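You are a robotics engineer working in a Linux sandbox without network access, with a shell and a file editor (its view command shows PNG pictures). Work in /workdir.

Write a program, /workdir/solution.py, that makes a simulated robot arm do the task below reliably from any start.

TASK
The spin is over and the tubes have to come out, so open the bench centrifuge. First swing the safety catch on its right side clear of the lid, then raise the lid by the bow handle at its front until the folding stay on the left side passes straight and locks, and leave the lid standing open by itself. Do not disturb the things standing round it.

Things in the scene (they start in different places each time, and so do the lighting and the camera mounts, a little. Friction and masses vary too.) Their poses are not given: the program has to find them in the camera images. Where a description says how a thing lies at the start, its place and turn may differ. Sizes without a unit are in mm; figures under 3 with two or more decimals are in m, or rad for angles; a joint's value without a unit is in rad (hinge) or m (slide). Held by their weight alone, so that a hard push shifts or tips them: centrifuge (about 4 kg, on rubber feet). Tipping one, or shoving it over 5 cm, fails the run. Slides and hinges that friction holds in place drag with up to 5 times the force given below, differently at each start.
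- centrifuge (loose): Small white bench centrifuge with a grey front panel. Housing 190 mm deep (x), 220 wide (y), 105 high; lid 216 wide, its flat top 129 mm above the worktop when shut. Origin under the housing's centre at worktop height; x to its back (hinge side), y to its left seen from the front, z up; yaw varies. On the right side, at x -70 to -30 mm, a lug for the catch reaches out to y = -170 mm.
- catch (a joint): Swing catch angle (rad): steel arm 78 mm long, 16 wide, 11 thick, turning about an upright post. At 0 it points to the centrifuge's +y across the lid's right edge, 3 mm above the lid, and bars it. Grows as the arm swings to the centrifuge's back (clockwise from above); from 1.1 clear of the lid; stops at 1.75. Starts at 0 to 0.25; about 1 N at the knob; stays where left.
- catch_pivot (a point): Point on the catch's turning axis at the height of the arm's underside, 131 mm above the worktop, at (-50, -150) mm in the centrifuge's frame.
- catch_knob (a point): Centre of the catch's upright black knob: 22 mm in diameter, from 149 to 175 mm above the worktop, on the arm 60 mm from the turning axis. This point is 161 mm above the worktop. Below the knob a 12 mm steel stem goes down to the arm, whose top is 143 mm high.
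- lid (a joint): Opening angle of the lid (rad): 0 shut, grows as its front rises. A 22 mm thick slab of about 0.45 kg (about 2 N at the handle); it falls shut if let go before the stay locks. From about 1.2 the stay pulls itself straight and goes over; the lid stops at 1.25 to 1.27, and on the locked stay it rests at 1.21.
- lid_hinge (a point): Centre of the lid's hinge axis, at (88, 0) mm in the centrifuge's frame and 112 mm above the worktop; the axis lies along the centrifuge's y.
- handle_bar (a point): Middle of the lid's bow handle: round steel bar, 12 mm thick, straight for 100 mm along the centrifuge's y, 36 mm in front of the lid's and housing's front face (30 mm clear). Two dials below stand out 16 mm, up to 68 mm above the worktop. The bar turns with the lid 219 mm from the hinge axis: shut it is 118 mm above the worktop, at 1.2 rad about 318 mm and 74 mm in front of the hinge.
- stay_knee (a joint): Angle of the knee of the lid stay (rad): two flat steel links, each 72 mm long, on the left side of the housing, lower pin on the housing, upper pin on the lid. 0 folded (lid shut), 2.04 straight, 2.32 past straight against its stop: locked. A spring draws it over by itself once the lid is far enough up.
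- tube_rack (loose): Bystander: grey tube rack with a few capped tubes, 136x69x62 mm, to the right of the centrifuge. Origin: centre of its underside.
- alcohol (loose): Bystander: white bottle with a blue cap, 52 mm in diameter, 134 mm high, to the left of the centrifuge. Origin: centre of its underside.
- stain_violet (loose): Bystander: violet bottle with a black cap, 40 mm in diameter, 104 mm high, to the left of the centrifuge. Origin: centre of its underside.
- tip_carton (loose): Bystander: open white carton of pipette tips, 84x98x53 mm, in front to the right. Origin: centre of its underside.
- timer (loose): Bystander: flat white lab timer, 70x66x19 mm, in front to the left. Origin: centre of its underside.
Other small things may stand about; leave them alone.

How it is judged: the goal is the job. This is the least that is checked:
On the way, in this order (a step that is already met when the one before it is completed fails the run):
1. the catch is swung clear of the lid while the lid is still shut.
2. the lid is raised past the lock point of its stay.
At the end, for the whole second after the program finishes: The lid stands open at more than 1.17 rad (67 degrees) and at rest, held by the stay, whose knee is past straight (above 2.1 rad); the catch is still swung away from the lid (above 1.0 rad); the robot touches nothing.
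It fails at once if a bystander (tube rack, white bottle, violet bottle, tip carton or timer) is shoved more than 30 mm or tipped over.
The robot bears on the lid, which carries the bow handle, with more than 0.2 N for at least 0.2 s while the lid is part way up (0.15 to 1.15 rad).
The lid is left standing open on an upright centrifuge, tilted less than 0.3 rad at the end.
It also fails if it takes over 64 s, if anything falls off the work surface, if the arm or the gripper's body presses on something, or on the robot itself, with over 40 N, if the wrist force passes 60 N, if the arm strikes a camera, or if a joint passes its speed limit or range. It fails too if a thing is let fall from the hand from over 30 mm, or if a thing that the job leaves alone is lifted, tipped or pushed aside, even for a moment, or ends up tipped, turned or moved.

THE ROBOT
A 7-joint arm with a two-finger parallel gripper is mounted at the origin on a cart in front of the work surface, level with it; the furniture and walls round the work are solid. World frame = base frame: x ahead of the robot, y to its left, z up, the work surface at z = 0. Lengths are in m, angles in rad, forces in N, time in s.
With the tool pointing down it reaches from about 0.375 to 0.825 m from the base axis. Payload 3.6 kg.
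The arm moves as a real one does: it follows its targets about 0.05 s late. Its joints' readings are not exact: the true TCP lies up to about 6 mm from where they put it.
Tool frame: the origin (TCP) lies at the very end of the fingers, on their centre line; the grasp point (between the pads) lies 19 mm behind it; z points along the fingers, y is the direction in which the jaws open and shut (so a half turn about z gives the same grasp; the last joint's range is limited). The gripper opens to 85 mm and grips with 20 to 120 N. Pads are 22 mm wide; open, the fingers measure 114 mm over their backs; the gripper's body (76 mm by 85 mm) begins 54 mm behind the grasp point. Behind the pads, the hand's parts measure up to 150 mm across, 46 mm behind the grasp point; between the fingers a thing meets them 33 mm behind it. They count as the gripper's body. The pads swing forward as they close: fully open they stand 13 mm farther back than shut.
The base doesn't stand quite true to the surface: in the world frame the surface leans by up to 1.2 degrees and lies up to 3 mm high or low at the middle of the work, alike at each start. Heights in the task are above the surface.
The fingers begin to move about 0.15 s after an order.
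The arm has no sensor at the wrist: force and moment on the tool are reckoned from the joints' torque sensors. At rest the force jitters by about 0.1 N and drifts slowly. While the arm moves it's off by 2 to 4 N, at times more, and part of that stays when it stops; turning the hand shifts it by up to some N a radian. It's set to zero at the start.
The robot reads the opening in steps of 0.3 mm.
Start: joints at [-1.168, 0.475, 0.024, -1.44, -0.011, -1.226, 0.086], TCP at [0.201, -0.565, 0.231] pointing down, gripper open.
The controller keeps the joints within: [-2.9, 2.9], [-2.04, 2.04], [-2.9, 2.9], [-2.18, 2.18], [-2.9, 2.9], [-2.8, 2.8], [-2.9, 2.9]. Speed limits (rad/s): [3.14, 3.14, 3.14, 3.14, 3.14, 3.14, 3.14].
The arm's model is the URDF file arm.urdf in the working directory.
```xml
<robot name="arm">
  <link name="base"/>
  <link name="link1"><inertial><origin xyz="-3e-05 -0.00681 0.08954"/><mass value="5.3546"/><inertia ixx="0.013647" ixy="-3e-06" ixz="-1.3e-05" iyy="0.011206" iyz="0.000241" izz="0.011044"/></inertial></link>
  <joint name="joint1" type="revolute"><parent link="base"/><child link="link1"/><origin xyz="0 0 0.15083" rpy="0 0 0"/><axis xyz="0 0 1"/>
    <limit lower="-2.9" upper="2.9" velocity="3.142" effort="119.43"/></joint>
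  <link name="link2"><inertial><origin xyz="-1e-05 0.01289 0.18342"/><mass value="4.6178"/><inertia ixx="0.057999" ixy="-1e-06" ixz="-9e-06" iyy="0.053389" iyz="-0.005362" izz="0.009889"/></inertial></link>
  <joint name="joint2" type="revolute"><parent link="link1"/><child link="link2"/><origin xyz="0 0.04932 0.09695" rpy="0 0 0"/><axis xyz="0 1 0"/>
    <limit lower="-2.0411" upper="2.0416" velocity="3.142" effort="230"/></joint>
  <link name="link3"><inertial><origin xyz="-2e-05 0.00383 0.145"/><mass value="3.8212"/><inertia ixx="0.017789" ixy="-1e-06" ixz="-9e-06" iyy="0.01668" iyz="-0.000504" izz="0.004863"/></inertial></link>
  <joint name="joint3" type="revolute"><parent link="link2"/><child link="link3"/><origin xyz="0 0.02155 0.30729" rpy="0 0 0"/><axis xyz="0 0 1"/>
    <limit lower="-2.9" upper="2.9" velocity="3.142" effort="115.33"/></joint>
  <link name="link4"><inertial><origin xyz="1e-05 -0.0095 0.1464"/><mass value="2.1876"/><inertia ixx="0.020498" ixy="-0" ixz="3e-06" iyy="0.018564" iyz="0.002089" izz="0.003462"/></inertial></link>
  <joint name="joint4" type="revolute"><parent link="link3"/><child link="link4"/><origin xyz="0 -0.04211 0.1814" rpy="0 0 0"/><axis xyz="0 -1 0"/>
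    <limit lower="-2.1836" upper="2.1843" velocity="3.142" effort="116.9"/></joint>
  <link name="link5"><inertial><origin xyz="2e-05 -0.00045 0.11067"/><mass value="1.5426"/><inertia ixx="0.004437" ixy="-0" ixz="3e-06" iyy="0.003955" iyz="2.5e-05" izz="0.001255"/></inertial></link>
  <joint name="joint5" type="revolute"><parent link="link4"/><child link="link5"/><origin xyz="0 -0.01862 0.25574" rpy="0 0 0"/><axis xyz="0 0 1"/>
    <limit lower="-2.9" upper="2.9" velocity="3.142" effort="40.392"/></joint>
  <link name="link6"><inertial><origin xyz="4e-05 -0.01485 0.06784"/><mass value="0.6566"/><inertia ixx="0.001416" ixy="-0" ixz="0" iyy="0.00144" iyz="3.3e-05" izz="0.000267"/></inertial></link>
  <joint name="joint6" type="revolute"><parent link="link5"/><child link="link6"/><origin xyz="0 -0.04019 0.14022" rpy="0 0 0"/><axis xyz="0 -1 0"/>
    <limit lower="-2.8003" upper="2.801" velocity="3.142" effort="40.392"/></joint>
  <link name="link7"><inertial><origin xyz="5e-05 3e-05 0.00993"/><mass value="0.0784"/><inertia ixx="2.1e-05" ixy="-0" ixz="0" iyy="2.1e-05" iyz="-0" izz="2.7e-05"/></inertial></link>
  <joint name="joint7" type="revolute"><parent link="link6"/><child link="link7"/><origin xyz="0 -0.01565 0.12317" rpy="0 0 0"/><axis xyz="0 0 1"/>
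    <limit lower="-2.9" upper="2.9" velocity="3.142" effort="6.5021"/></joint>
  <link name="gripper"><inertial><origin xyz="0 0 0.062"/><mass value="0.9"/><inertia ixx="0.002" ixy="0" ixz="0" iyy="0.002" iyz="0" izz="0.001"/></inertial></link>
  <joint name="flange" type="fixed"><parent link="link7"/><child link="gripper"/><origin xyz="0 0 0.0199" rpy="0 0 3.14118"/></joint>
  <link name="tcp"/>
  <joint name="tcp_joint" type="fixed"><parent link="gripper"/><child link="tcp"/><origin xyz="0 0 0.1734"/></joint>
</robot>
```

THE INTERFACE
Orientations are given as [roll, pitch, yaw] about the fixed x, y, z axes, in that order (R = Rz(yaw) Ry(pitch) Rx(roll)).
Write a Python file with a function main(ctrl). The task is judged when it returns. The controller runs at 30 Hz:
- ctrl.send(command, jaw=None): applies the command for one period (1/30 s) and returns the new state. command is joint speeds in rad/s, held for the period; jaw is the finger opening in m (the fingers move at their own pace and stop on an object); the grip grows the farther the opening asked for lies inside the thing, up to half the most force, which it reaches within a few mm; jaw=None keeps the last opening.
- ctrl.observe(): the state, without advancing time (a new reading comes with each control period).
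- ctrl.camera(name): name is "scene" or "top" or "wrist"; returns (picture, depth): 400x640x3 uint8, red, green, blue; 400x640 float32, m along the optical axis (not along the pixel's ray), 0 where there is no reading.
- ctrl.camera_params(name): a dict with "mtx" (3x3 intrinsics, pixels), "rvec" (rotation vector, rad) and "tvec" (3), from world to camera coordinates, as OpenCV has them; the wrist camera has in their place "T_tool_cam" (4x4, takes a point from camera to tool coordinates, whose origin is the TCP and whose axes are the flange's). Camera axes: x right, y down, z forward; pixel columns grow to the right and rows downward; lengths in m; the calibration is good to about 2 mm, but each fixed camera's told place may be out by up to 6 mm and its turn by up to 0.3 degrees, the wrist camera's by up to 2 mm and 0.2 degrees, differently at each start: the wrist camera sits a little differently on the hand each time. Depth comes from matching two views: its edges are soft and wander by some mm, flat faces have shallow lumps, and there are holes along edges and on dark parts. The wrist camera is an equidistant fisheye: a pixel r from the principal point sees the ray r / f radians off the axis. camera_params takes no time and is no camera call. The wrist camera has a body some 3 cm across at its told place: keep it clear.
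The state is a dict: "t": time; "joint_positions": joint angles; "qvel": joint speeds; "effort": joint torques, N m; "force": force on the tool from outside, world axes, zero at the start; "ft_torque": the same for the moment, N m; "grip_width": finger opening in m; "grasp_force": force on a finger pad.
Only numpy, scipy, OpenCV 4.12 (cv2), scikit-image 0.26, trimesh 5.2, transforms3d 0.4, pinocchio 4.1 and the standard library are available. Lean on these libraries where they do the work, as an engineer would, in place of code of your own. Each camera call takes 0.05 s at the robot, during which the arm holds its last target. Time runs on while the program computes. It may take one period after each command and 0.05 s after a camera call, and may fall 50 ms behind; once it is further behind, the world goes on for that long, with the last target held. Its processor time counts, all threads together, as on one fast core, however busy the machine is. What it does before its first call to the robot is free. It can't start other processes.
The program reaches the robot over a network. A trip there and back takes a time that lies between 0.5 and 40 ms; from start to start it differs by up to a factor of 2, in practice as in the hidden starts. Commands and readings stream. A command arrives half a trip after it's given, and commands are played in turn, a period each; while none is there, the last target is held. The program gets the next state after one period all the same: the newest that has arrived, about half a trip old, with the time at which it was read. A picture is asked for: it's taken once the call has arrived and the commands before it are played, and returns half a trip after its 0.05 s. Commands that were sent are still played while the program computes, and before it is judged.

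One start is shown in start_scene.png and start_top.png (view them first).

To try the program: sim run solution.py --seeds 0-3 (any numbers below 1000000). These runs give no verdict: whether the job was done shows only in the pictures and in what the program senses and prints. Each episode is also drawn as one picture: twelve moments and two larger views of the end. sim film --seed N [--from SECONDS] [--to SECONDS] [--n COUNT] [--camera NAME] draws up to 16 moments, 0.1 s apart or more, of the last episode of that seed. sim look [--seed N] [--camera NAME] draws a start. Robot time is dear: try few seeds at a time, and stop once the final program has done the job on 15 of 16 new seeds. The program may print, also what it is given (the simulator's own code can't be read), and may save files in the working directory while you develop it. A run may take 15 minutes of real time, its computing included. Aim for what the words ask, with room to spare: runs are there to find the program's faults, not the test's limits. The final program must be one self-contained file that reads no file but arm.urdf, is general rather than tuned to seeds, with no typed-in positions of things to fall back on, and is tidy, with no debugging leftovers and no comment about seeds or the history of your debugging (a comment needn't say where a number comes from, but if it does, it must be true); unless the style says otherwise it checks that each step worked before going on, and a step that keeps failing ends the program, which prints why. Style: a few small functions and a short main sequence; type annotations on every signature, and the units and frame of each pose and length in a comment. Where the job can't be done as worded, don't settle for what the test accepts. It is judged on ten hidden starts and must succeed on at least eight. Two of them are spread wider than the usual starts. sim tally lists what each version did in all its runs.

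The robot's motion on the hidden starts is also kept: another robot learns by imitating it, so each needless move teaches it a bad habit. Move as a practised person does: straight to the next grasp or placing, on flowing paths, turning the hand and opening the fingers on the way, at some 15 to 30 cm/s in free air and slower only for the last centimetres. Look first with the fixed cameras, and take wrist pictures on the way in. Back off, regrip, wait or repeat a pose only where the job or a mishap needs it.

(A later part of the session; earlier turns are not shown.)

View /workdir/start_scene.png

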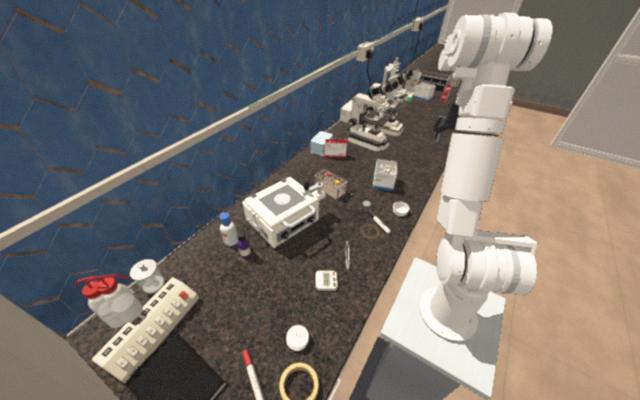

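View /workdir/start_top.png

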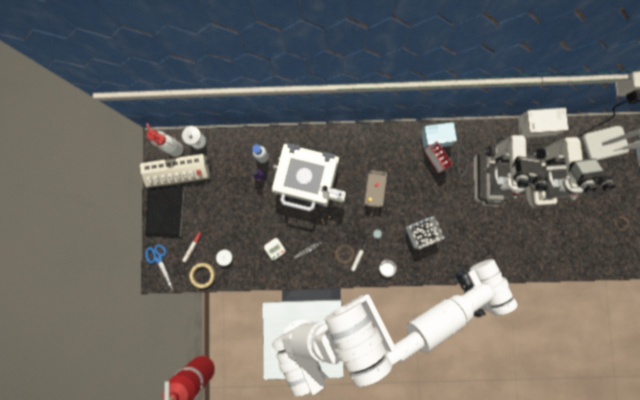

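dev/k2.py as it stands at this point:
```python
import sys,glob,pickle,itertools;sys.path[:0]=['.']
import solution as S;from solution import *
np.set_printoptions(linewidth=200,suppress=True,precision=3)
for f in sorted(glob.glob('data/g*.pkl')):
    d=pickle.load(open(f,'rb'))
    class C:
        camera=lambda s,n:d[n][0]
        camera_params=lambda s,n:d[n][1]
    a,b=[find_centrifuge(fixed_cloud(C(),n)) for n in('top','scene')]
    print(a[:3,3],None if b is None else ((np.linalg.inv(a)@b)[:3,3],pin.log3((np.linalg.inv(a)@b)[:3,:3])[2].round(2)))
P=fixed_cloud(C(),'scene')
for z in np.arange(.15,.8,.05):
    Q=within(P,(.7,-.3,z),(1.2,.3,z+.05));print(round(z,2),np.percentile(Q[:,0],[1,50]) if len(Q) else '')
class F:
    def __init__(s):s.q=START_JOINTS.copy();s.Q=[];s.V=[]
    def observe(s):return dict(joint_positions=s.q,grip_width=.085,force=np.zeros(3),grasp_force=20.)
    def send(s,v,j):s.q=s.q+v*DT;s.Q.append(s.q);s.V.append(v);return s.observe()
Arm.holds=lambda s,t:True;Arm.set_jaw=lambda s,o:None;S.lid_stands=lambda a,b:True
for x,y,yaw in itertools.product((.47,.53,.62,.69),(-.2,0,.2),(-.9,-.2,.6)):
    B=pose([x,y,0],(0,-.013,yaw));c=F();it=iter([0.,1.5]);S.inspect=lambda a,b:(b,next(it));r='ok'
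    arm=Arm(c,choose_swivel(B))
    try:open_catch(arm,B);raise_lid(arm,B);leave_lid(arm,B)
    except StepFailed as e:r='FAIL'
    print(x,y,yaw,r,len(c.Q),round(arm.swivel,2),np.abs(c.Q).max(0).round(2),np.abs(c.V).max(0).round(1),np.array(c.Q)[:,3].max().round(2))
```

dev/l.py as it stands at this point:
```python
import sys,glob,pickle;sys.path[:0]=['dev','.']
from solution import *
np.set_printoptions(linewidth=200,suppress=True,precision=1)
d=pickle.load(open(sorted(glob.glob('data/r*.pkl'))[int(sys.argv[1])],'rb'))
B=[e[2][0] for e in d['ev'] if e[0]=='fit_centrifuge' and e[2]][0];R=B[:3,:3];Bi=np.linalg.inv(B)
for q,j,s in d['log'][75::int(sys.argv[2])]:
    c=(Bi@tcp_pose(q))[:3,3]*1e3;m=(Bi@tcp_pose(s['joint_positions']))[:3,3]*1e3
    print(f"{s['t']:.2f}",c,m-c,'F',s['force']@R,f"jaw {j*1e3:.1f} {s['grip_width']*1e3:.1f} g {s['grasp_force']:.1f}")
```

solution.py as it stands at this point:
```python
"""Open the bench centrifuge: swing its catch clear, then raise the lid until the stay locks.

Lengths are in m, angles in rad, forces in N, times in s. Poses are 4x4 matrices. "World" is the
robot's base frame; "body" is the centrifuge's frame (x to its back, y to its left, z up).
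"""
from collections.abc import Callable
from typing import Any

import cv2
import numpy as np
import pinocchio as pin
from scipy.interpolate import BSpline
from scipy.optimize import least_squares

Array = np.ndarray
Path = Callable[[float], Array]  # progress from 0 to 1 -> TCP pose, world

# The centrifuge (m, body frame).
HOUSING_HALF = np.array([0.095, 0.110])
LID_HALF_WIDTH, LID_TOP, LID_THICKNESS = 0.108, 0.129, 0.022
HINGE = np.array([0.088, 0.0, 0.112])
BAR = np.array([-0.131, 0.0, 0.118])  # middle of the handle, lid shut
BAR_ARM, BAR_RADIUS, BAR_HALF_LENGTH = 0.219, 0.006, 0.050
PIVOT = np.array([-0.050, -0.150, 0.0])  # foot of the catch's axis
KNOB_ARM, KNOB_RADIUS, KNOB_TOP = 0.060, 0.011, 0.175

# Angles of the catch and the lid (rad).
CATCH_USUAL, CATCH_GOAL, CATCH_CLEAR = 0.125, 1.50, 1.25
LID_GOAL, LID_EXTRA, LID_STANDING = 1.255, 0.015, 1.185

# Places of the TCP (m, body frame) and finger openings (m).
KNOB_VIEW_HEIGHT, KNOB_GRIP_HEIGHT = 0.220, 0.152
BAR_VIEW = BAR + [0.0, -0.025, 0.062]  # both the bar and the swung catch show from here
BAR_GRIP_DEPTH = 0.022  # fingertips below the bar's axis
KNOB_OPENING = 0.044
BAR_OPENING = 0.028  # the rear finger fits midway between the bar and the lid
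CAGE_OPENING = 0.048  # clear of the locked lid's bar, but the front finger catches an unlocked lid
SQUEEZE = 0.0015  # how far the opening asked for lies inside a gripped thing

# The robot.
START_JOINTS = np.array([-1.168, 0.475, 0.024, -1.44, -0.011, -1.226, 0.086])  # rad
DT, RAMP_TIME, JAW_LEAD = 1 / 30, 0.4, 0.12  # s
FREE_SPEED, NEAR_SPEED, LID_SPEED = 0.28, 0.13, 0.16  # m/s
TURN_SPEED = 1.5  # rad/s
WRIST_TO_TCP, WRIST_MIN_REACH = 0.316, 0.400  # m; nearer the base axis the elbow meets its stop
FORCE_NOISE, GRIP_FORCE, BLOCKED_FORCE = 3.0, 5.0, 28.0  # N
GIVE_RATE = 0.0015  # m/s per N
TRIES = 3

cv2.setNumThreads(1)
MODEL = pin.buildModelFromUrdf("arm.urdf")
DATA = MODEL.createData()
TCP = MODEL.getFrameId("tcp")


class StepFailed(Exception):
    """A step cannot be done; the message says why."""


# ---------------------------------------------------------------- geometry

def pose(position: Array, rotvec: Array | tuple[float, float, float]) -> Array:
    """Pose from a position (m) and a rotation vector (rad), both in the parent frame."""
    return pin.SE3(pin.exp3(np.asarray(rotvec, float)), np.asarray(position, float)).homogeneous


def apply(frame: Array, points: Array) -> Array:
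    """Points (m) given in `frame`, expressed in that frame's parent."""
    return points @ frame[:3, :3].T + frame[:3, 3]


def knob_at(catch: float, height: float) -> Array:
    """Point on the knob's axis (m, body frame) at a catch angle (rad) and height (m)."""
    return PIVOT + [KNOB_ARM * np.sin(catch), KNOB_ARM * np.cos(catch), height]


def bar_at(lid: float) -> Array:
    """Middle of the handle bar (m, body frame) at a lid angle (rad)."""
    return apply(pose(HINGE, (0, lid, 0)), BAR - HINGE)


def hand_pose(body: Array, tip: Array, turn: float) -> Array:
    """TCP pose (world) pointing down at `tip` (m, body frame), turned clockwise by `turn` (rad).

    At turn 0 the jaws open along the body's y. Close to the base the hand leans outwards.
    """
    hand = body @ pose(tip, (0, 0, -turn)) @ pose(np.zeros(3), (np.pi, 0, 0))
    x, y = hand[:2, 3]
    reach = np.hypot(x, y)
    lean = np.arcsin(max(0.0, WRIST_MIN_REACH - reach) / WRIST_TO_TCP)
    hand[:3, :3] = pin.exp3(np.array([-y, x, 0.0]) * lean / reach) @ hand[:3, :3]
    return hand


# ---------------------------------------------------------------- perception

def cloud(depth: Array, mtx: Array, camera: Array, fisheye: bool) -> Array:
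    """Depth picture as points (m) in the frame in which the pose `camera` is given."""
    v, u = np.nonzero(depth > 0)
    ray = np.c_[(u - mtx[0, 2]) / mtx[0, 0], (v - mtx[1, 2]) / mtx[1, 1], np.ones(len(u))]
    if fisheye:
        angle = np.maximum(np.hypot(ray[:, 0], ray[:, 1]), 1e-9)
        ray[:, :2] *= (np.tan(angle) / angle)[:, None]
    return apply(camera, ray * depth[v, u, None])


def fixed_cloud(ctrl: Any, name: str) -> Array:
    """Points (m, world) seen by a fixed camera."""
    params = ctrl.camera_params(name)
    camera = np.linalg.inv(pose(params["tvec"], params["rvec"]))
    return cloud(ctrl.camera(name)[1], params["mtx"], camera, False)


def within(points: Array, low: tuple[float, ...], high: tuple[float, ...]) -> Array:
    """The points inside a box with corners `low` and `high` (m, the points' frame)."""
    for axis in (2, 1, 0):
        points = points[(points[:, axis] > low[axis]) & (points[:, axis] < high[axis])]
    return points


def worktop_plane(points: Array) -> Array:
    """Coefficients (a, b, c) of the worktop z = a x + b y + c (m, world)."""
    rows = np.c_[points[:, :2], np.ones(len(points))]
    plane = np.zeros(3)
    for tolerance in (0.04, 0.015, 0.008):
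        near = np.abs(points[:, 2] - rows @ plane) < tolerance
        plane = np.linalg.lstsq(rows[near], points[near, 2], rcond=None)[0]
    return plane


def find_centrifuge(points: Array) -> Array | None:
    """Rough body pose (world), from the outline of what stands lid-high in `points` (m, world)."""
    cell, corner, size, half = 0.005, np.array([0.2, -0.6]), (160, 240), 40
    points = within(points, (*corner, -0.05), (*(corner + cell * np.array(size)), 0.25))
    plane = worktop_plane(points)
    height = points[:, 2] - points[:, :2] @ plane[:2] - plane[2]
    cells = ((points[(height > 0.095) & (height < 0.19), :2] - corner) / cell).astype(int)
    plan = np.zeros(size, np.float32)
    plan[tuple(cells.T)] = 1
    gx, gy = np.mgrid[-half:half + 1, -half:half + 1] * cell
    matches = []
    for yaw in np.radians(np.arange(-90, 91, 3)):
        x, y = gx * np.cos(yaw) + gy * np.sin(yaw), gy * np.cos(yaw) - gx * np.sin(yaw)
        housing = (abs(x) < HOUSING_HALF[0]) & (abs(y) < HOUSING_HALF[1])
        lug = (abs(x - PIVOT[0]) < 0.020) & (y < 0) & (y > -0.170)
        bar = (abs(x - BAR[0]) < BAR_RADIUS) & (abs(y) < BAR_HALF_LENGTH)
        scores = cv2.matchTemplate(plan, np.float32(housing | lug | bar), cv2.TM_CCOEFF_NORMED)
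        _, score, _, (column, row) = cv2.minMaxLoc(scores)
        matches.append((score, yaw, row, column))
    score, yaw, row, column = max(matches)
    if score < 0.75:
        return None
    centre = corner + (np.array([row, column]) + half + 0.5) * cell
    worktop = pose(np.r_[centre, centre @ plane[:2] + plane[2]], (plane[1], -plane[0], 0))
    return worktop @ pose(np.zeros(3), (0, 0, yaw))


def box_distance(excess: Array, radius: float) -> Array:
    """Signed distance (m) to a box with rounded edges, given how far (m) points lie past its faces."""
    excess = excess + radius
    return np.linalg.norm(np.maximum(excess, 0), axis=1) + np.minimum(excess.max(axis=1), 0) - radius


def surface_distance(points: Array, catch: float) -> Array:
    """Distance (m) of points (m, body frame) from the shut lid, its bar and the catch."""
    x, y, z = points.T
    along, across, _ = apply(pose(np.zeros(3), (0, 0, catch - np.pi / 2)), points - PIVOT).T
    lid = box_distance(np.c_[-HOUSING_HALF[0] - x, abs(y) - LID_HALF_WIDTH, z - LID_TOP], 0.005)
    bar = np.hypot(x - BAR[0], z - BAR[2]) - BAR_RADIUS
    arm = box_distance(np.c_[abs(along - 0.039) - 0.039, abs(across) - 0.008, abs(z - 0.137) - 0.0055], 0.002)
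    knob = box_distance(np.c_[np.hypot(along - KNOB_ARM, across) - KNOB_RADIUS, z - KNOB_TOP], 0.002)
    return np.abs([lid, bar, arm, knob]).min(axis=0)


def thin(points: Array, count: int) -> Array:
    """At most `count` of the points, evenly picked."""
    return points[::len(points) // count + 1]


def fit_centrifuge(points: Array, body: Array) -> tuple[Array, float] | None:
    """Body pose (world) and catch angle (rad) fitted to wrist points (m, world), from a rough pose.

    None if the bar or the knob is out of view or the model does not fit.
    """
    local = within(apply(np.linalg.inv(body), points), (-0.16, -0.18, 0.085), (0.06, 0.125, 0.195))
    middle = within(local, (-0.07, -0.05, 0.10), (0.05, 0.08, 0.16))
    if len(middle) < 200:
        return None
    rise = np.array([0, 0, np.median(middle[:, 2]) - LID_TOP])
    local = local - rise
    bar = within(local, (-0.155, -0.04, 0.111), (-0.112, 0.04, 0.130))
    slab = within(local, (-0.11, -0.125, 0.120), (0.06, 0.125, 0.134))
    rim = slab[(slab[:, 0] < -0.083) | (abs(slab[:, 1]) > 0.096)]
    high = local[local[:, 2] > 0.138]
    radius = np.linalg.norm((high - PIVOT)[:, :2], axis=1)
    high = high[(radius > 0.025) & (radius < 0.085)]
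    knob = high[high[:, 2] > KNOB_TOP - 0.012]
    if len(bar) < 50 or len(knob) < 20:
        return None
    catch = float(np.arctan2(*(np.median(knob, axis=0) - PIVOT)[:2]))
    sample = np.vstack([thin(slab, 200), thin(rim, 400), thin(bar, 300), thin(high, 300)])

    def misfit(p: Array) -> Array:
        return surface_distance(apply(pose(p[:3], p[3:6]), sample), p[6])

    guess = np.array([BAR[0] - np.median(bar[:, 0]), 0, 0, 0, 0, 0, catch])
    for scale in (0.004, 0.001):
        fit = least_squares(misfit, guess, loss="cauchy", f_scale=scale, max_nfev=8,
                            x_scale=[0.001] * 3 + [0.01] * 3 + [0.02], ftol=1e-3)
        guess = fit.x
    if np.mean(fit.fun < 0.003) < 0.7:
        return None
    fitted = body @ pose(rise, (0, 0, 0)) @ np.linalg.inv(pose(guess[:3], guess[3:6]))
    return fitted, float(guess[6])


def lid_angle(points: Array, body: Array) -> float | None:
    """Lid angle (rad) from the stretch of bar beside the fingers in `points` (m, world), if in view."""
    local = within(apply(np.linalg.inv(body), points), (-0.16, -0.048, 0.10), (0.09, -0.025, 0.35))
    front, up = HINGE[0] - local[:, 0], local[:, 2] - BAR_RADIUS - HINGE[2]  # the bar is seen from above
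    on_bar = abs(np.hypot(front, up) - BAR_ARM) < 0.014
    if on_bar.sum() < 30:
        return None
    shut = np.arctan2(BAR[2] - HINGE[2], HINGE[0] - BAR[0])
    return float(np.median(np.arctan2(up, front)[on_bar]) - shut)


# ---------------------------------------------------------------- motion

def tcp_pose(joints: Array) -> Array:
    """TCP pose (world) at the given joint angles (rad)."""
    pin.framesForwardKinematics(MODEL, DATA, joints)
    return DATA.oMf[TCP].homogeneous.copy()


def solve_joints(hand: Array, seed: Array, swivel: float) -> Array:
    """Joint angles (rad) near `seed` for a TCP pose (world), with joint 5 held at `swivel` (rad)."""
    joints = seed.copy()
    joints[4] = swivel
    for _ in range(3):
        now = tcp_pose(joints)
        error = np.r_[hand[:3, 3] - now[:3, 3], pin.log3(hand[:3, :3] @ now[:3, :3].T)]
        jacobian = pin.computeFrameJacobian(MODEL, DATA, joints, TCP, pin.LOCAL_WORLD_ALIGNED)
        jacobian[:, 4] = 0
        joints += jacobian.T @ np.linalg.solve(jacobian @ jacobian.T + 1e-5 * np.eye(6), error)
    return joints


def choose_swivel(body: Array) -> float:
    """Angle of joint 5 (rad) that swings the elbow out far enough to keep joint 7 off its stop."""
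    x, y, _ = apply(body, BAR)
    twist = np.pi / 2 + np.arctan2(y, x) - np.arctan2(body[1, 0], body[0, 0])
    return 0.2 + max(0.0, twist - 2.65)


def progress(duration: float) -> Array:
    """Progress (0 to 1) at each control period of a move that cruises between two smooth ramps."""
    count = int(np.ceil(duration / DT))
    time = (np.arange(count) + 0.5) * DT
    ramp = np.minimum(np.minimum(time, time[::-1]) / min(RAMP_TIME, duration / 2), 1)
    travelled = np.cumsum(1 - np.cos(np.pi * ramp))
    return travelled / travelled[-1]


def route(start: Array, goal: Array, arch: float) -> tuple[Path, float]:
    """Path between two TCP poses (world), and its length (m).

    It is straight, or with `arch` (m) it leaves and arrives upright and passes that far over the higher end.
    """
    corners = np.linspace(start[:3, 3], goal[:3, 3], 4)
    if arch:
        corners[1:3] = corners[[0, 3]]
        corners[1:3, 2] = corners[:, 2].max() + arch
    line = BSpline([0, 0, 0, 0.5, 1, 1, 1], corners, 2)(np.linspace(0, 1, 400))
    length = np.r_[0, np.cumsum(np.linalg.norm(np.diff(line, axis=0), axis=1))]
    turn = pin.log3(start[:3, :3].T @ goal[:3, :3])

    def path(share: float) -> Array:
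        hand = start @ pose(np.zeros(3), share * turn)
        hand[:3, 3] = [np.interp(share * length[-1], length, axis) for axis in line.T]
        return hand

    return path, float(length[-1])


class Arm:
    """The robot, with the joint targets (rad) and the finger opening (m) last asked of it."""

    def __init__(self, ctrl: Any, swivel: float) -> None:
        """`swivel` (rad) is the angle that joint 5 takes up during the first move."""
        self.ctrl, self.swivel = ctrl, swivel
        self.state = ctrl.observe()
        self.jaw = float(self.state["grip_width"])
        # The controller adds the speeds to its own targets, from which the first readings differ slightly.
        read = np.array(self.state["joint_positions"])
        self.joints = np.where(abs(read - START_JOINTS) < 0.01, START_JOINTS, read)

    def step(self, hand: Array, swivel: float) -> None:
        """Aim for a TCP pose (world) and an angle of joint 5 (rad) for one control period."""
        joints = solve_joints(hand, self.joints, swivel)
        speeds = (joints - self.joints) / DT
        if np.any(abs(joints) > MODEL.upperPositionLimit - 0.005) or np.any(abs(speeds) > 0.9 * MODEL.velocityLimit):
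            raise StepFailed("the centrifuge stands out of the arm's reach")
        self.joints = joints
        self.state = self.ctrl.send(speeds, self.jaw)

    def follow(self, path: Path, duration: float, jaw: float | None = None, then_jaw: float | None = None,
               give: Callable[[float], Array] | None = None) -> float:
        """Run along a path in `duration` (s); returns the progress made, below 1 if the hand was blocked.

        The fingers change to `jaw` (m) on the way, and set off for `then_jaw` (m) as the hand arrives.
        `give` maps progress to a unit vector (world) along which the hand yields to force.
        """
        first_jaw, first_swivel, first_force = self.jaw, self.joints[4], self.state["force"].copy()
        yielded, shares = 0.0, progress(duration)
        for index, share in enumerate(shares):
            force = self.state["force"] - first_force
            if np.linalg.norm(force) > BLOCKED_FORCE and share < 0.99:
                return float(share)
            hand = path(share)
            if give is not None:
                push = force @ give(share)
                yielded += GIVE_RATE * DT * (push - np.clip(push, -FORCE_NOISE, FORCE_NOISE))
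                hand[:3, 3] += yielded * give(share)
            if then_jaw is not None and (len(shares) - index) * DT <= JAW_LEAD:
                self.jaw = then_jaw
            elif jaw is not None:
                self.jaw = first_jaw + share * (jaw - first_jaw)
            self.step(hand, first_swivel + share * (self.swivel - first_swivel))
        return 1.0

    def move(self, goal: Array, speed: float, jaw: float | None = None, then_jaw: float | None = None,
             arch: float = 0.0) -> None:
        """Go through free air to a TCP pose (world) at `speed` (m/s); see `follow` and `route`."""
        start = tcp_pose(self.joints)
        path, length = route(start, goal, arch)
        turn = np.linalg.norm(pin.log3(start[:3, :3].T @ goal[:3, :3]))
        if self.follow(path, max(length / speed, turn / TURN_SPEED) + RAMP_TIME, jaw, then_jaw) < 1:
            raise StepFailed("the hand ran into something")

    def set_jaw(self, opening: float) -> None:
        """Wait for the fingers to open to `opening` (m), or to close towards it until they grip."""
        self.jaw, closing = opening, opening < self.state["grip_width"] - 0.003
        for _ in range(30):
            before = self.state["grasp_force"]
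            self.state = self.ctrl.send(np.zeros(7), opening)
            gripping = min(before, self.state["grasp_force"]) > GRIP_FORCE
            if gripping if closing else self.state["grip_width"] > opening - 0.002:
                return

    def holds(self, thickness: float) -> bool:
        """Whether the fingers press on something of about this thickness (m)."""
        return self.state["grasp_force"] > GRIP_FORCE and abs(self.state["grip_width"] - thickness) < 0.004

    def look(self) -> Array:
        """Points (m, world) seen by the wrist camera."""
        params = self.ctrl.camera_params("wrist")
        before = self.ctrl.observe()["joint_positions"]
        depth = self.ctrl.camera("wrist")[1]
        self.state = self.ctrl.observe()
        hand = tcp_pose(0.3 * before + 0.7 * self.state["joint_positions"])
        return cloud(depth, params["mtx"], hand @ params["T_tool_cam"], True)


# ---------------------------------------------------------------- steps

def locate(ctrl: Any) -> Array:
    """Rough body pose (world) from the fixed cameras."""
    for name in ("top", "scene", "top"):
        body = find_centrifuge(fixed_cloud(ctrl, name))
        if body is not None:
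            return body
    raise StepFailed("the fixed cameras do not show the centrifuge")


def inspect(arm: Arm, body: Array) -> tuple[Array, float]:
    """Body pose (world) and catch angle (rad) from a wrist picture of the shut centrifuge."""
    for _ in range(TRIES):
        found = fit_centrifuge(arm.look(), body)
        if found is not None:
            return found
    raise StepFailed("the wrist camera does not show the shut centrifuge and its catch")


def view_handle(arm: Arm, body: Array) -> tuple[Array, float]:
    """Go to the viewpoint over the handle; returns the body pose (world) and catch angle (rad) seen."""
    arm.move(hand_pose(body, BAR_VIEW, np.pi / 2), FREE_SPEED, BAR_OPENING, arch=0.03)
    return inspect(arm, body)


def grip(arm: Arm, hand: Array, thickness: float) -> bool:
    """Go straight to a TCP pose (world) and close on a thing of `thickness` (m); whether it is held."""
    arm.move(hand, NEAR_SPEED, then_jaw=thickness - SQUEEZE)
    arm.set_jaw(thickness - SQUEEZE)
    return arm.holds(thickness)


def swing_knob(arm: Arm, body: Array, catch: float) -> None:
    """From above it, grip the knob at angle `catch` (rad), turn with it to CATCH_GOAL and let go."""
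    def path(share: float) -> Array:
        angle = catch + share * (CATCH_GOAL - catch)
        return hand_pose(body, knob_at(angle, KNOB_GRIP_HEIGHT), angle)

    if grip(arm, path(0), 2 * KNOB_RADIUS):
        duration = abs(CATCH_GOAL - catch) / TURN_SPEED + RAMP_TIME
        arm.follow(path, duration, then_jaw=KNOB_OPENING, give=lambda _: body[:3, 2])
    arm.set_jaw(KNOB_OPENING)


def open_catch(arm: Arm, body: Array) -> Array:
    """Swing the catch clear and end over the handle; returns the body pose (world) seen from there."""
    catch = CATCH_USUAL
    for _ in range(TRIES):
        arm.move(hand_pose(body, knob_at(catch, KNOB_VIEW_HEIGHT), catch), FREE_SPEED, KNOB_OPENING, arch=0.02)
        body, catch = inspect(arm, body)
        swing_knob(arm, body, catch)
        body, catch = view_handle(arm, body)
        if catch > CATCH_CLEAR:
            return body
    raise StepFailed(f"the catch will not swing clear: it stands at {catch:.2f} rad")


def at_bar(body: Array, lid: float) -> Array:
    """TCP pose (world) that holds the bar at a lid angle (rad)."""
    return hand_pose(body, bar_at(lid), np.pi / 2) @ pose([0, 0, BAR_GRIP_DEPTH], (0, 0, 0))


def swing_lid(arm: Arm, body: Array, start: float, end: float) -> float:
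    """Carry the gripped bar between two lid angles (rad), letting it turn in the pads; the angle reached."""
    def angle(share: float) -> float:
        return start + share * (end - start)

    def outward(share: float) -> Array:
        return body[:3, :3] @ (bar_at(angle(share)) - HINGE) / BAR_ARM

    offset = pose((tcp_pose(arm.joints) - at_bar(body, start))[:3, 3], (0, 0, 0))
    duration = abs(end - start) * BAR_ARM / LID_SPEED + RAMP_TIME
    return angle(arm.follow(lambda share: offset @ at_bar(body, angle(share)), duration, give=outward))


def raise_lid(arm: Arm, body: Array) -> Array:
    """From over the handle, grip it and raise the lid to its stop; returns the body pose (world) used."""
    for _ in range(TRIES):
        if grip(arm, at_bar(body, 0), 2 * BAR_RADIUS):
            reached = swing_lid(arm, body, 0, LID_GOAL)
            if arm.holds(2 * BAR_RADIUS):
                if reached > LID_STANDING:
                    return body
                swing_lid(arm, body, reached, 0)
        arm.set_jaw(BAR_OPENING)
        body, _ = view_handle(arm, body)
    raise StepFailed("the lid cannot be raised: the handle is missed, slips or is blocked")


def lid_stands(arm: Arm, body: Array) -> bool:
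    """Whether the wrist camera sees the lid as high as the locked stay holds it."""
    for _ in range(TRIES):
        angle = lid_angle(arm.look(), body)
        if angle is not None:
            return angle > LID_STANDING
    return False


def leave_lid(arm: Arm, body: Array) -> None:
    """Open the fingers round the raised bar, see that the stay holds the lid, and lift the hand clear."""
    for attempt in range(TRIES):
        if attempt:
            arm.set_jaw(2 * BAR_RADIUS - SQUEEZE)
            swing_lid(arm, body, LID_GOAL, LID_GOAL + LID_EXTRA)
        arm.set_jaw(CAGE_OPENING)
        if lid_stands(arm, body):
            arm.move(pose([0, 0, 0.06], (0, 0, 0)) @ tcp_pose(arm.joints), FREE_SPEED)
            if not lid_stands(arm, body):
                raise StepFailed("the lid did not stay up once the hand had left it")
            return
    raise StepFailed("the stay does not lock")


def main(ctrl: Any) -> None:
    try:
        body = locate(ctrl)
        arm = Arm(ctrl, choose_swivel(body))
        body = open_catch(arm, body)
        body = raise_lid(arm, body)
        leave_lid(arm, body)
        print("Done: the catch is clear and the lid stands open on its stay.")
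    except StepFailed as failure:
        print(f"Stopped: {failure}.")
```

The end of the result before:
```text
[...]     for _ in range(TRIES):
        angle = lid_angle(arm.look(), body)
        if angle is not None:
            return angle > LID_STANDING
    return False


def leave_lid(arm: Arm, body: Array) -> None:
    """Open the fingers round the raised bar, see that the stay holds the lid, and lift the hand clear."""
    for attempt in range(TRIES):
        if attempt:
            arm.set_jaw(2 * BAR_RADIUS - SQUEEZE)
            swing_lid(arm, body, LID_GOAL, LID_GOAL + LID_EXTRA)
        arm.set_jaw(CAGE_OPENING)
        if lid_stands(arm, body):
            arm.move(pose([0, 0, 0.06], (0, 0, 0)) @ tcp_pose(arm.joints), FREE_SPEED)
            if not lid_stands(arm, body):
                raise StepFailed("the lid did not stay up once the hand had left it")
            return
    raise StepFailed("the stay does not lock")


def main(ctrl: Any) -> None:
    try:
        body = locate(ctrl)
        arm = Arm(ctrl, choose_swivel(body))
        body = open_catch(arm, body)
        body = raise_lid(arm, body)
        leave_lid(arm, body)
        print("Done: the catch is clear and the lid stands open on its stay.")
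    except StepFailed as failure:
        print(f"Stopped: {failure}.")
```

```bash
cd /workdir; python - <<'E'
s=open('solution.py').read()
def R(a,b):
    global s
    assert a in s,a
    s=s.replace(a,b)
R("LID_HALF_WIDTH, LID_TOP, LID_THICKNESS = 0.108, 0.129, 0.022","LID_HALF_WIDTH, LID_TOP = 0.108, 0.129")
R("Array = np.ndarray\n","Array = np.ndarray\nVector = Array | Sequence[float]\n")
R("import Callable","import Callable, Sequence")
R("def pose(position: Array, rotvec: Array | tuple[float, float, float]) -> Array:","def pose(position: Vector = (0, 0, 0), rotvec: Vector = (0, 0, 0)) -> Array:")
s=s.replace(", (0, 0, 0))",")").replace("pose(np.zeros(3), ","pose(rotvec=")
R("low: tuple[float, ...], high: tuple[float, ...]","low: Vector, high: Vector")
R("def thin(points: Array, count: int) -> Array:\n    \"\"\"At most `count` of the points, evenly picked.","def thin(points: Array, count: int) -> Array:\n    \"\"\"At most `count` of the points, picked evenly.")
a=s.index("def fit_centrifuge");b=s.index("    def misfit")
s=s[:a]+'''def split_parts(local: Array) -> tuple[Array, Array, Array, Array]:
    """Points (m, body frame) on the lid's top, on its rim, on the bar, and on the catch's arm and knob."""
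    top = within(local, (-0.11, -0.125, 0.120), (0.06, 0.125, 0.134))
    rim = top[(top[:, 0] < -0.083) | (abs(top[:, 1]) > 0.096)]
    bar = within(local, (-0.155, -0.04, 0.111), (-0.112, 0.04, 0.130))
    high = local[local[:, 2] > 0.138]
    radius = np.linalg.norm((high - PIVOT)[:, :2], axis=1)
    return top, rim, bar, high[(radius > 0.025) & (radius < 0.085)]


def fit_centrifuge(points: Array, body: Array) -> tuple[Array, float] | None:
    """Body pose (world) and catch angle (rad) fitted to wrist points (m, world), from a rough pose.

    None if the bar or the catch is out of view or the model does not fit.
    """
    local = within(apply(np.linalg.inv(body), points), (-0.16, -0.18, 0.085), (0.06, 0.125, 0.195))
    middle = within(local, (-0.07, -0.05, 0.10), (0.05, 0.08, 0.16))
    if len(middle) < 200:
        return None
    rise = np.array([0, 0, np.median(middle[:, 2]) - LID_TOP])
    top, rim, bar, arm = split_parts(local - rise)
    if min(len(bar), len(arm)) < 50:
        return None
    catch = float(np.arctan2(*(np.median(arm, axis=0) - PIVOT)[:2]))
    sample = np.vstack([thin(top, 200), thin(rim, 400), thin(bar, 300), thin(arm, 300)])

'''+s[b:]
R("    def misfit(p: Array) -> Array:\n","    def misfit(p: Array) -> Array:  # p: shift (m) and turn (rad) of the points, then the catch angle (rad)\n")
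R("    cell, corner, size, half = 0.005, np.array([0.2, -0.6]), (160, 240), 40\n","    cell, corner = 0.005, np.array([0.2, -0.6])  # plan of the bench in reach (m, world)\n    size, half = (160, 240), 40  # cells of the plan and of half the outline\n")
R("""        hand = tcp_pose(0.3 * before""","""        # The picture is taken between the two readings.
        hand = tcp_pose(0.3 * before""")
R("            if gripping if closing else self.state[\"grip_width\"] > opening - 0.002:\n","            opened = self.state[\"grip_width\"] > opening - 0.002\n            if (gripping if closing else opened):\n")
R("def main(ctrl: Any) -> None:\n","def main(ctrl: Any) -> None:\n    \"\"\"Find the centrifuge, swing its catch clear, raise its lid and leave it standing on the stay.\"\"\"\n")
open('solution.py','w').write(s)
E
cat > dev/m.py <<'E'
import sys,glob,pickle;sys.path[:0]=['.']
import solution as S;from solution import *
np.set_printoptions(linewidth=200,suppress=True,precision=1)
_l=S.least_squares;last=[0]
def ls(*a,**k):last[0]=_l(*a,**k);return last[0]
S.least_squares=ls;_s=S.split_parts;n=[0]
def sp(x):r=_s(x);n[0]=[len(a) for a in r];return r
S.split_parts=sp
for f in sorted(glob.glob('data/r*.pkl')):
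    d=pickle.load(open(f,'rb'));B=d['ev'][0][2];W=[p for p in d['pics'] if p[0]=='wrist'];k=sum(e[0]=='fit_centrifuge' for e in d['ev'])
    cl=lambda p:cloud(p[1][1],p[2]['mtx'],tcp_pose(p[4]['joint_positions'])@p[2]['T_tool_cam'],True)
    for p in W[:k]:
        P=cl(p);B1,a=fit_centrifuge(P,B);o=(round(a,3),n[0],np.mean(last[0].fun<.003).round(2))
        rs=[fit_centrifuge(P,B1@pose(np.random.uniform(-.015,.015,3),(0,0,np.random.uniform(-.06,.06)))) for i in range(20)]
        e=[np.linalg.norm(np.r_[apply(r[0],knob_at(r[1],.16))-apply(B1,knob_at(a,.16))])*1e3 if r else 99 for r in rs];print(o,np.sort(e)[-4:]);B=B1
    hub=lambda P:(lambda Q:np.r_[np.percentile(Q[:,:2],[3,97],axis=0).mean(0),np.median(Q[:,2])]*1e3)(within(apply(np.linalg.inv(B),P),(-.07,-.175,.138),(-.034,-.125,.16)))
    print('  hub shift',hub(cl(W[k+1 if len(W)<k+3 else k+1]))-hub(P))
E
python dev/m.py; python dev/k2.py | grep -c ok
```

```text
(0.199, [37453, 5057, 290, 1626], np.float64(0.96)) [0.6 0.6 0.7 0.9]
(1.543, [39137, 6808, 1302, 2210], np.float64(0.98)) [0.4 0.4 0.4 0.5]
  hub shift [ 1.1  1.4 -0.6]
(0.053, [38020, 4784, 275, 1651], np.float64(0.95)) [0.6 0.7 0.8 0.9]
(1.539, [38533, 6834, 1336, 2050], np.float64(0.98)) [0.4 0.5 0.5 0.8]
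  hub shift [1.  1.6 0.5]
(0.107, [36480, 4426, 340, 1739], np.float64(0.95)) [0.4 0.4 0.5 0.6]
(1.536, [38645, 6596, 1369, 1982], np.float64(0.97)) [0.3 0.3 0.3 3.8]
  hub shift [2.  0.5 0.3]
(0.126, [36791, 5206, 391, 1514], np.float64(0.97)) [0.4 0.5 0.7 0.8]
(1.539, [38628, 6778, 1325, 2080], np.float64(0.98)) [0.3 0.3 0.4 0.5]
  hub shift [1.2 1.5 0.9]
(0.004, [36142, 3515, 454, 1801], np.float64(0.96)) [0.4 0.6 0.7 0.8]
(0.015, [37672, 7028, 1352, 2979], np.float64(0.97)) [0.2 0.2 0.3 0.3]
(-0.005, [40729, 4722, 718, 1836], np.float64(0.97)) [0.5 0.7 0.9 1. ]
(1.545, [38720, 7564, 1327, 1962], np.float64(0.98)) [0.3 0.4 0.4 0.4]
(1.543, [40106, 7264, 1382, 2139], np.float64(0.98)) [0.3 0.3 0.5 6.8]
  hub shift [ 1.8  0.1 -0.2]
36
```

```bash
cd /workdir; sim run solution.py --seeds 100-107
```

```text
seed 100: ran (13.03 s, 0.06 s of it while the program computed)
  peaks (forces smoothed over 0.04 s; joint_speed as a share of its limit): {'wrist_N': 13.33, 'joint_speed': 0.41}
  printed:
    Done: the catch is clear and the lid stands open on its stay.
seed 101: ran (13.2 s)
  peaks (forces smoothed over 0.04 s; joint_speed as a share of its limit): {'wrist_N': 12.02, 'joint_speed': 0.47}
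  printed:
    Done: the catch is clear and the lid stands open on its stay.
seed 102: ran (13.28 s, 0.12 s of it while the program computed)
  peaks (forces smoothed over 0.04 s; joint_speed as a share of its limit): {'wrist_N': 11.97, 'joint_speed': 0.46}
  printed:
    Done: the catch is clear and the lid stands open on its stay.
seed 103: ran (12.8 s, 0.11 s of it while the program computed)
  peaks (forces smoothed over 0.04 s; joint_speed as a share of its limit): {'wrist_N': 10.9, 'joint_speed': 0.52}
  printed:
    Done: the catch is clear and the lid stands open on its stay.
seed 104: ran (13.2 s, 0.13 s of it while the program computed)
  peaks (forces smoothed over 0.04 s; joint_speed as a share of its limit): {'wrist_N': 11.84, 'joint_speed': 0.43}
  printed:
    Done: the catch is clear and the lid stands open on its stay.
seed 105: ran (13.21 s, 0.11 s of it while the program computed)
  peaks (forces smoothed over 0.04 s; joint_speed as a share of its limit): {'wrist_N': 12.37, 'joint_speed': 0.44}
  printed:
    Done: the catch is clear and the lid stands open on its stay.
seed 106: ran (12.7 s, 0.12 s of it while the program computed)
  peaks (forces smoothed over 0.04 s; joint_speed as a share of its limit): {'wrist_N': 13.23, 'joint_speed': 0.47}
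  printed:
    Done: the catch is clear and the lid stands open on its stay.
seed 107: ran (12.54 s, 0.06 s of it while the program computed)
  peaks (forces smoothed over 0.04 s; joint_speed as a share of its limit): {'wrist_N': 12.37, 'joint_speed': 0.44}
  printed:
    Done: the catch is clear and the lid stands open on its stay.
seed 100 drawn, picture: /workdir/pics/film_28_100.png
seed 101 drawn, picture: /workdir/pics/film_28_101.png
seed 102 drawn, picture: /workdir/pics/film_28_102.png
seed 103 drawn, picture: /workdir/pics/film_28_103.png
seed 104 drawn, picture: /workdir/pics/film_28_104.png
seed 105 drawn, picture: /workdir/pics/film_28_105.png
seed 106 drawn, picture: /workdir/pics/film_28_106.png
seed 107 drawn, picture: /workdir/pics/film_28_107.png
8 run
```

```bash
cd /workdir; sim run solution.py --seeds 108-115 | grep -v drawn; python - <<'E'
import cv2,glob,numpy as np
fs=sorted(glob.glob('pics/film_*_1[01][0-9].png'),key=lambda f:f[-7:]);print(len(fs))
T=[]
for f in fs:
    i=cv2.imread(f);z=lambda a:cv2.resize(a,(300,240),interpolation=cv2.INTER_CUBIC)
    t=np.hstack([z(i[70:190,70:220]),z(i[520:640,970:1120]),z(i[760:1000,170:470])]);cv2.putText(t,f[-7:-4],(4,18),0,.6,(0,255,255),2);T.append(t)
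for k in(0,1):cv2.imwrite(f'pics/end{k}.png',np.vstack([np.hstack(T[j:j+2]) for j in range(8*k,8*k+8,2)]))
E
sim tally
```

View /workdir/pics/end0.png

View /workdir/pics/end1.png

```text
seed 108: ran (13.51 s, 0.11 s of it while the program computed)
  peaks (forces smoothed over 0.04 s; joint_speed as a share of its limit): {'wrist_N': 11.81, 'joint_speed': 0.44}
  printed:
    Done: the catch is clear and the lid stands open on its stay.
seed 109: ran (13.15 s, 0.12 s of it while the program computed)
  peaks (forces smoothed over 0.04 s; joint_speed as a share of its limit): {'wrist_N': 16.24, 'joint_speed': 0.44}
  printed:
    Done: the catch is clear and the lid stands open on its stay.
seed 110: ran (13.3 s, 0.07 s of it while the program computed)
  peaks (forces smoothed over 0.04 s; joint_speed as a share of its limit): {'wrist_N': 12.41, 'joint_speed': 0.44}
  printed:
    Done: the catch is clear and the lid stands open on its stay.
seed 111: ran (13.17 s, 0.07 s of it while the program computed)
  peaks (forces smoothed over 0.04 s; joint_speed as a share of its limit): {'wrist_N': 14.01, 'joint_speed': 0.47}
  printed:
    Done: the catch is clear and the lid stands open on its stay.
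seed 112: ran (13.42 s)
  peaks (forces smoothed over 0.04 s; joint_speed as a share of its limit): {'wrist_N': 11.76, 'joint_speed': 0.43}
  printed:
    Done: the catch is clear and the lid stands open on its stay.
seed 113: ran (12.68 s, 0.12 s of it while the program computed)
  peaks (forces smoothed over 0.04 s; joint_speed as a share of its limit): {'wrist_N': 12.51, 'joint_speed': 0.46}
  printed:
    Done: the catch is clear and the lid stands open on its stay.
seed 114: ran (12.79 s, 0.06 s of it while the program computed)
  peaks (forces smoothed over 0.04 s; joint_speed as a share of its limit): {'wrist_N': 12.41, 'joint_speed': 0.46}
  printed:
    Done: the catch is clear and the lid stands open on its stay.
seed 115: ran (13.26 s, 0.06 s of it while the program computed)
  peaks (forces smoothed over 0.04 s; joint_speed as a share of its limit): {'wrist_N': 11.87, 'joint_speed': 0.45}
  printed:
    Done: the catch is clear and the lid stands open on its stay.
8 run
16
version 1, dev/grab.py: 12 runs, on seeds 0-11; peak wrist force 0 N, highest fall 0 mm, largest shift of a thing to be left alone 0 mm
version 2, dev/g2.py: 3 runs, on seeds 0,7,10; peak wrist force 2 N, highest fall 0 mm, largest shift of a thing to be left alone 0 mm
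version 3, dev/t.py: 1 runs, on seeds 0; peak wrist force 18 N, highest fall 0 mm, largest shift of a thing to be left alone 0 mm
version 4, dev/t.py: 1 runs, on seeds 7; peak wrist force 16 N, highest fall 0 mm, largest shift of a thing to be left alone 0 mm
version 5, dev/t.py: 2 runs, on seeds 2,10; peak wrist force 15 N, highest fall 0 mm, largest shift of a thing to be left alone 0 mm
version 6, dev/t.py: 1 runs, on seeds 3; peak wrist force 13 N, highest fall 0 mm, largest shift of a thing to be left alone 0 mm
version 7, solution.py as it stands: 16 runs, on seeds 100-115; peak wrist force 16 N, highest fall 0 mm, largest shift of a thing to be left alone 0 mm
```

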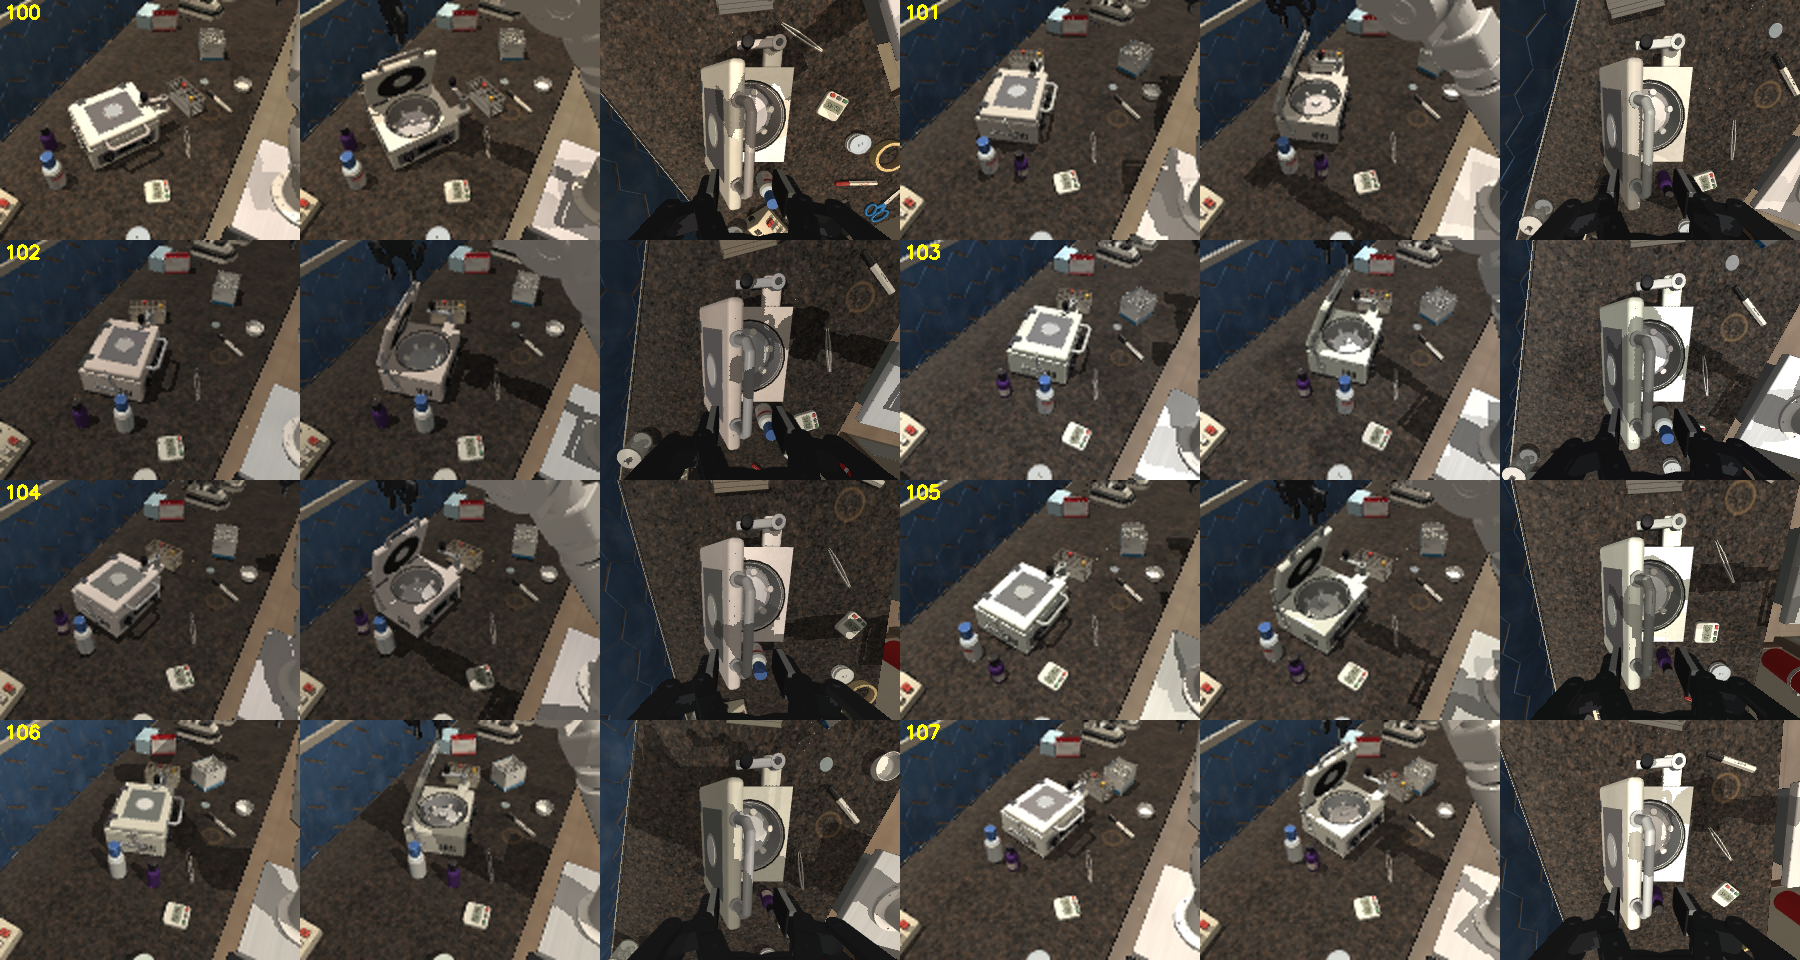

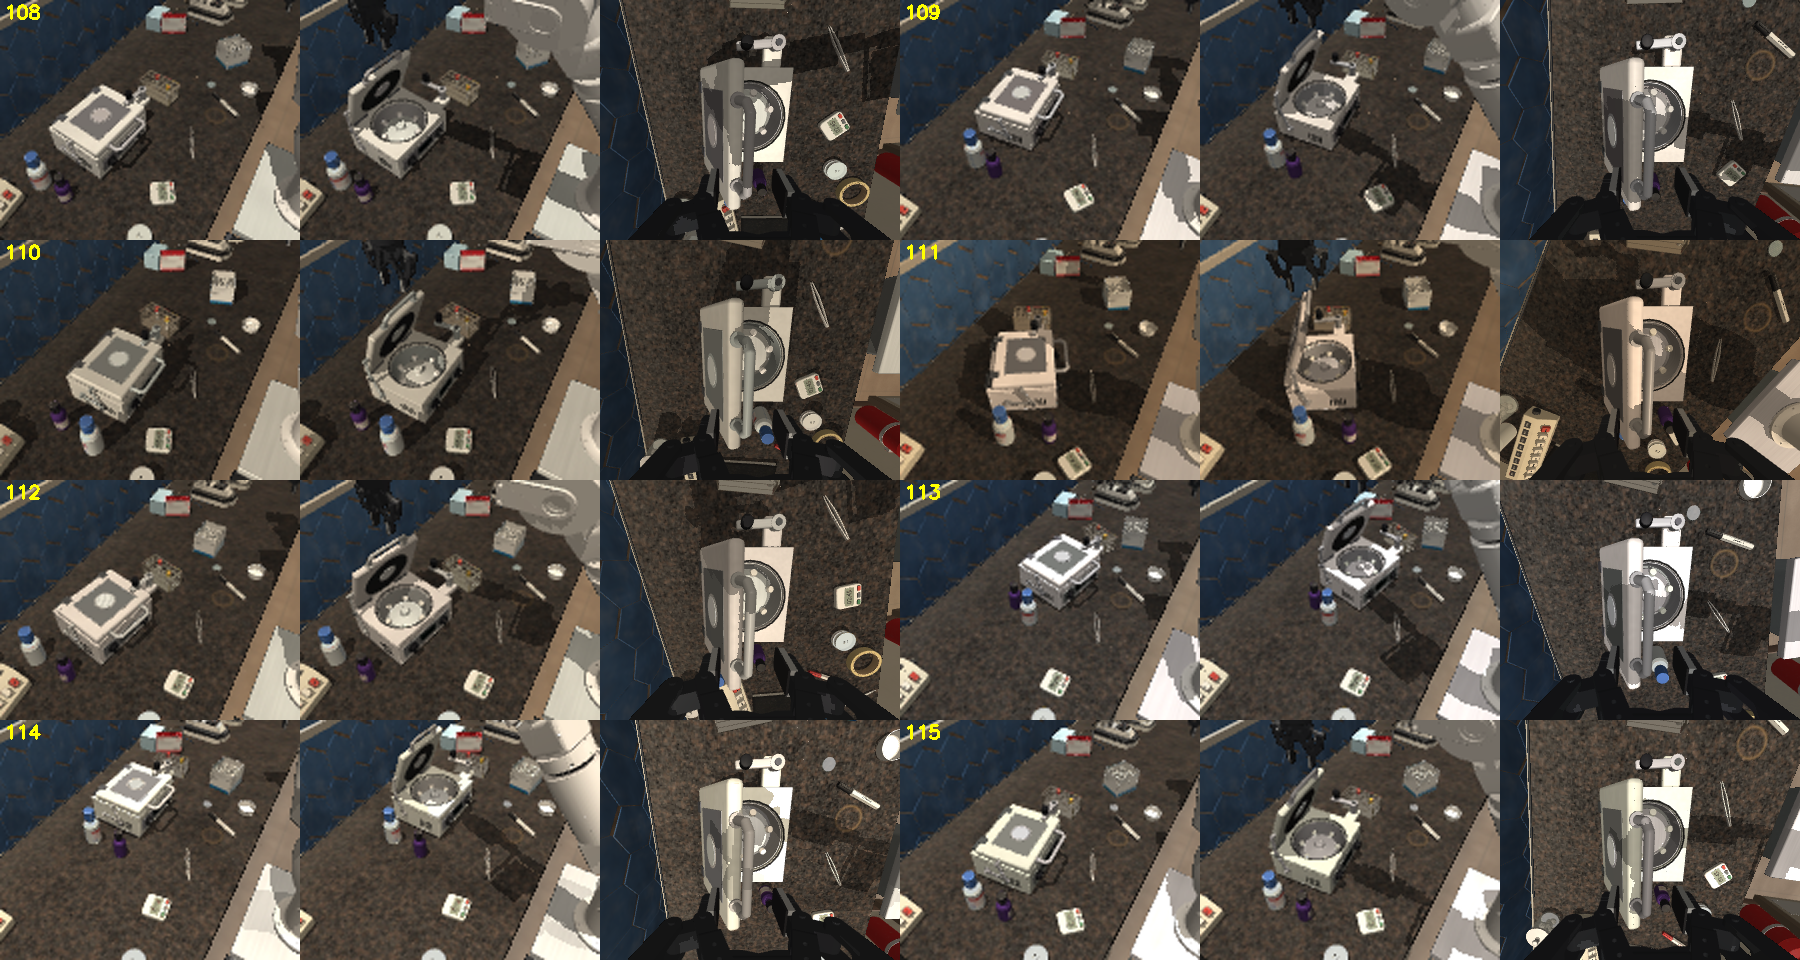

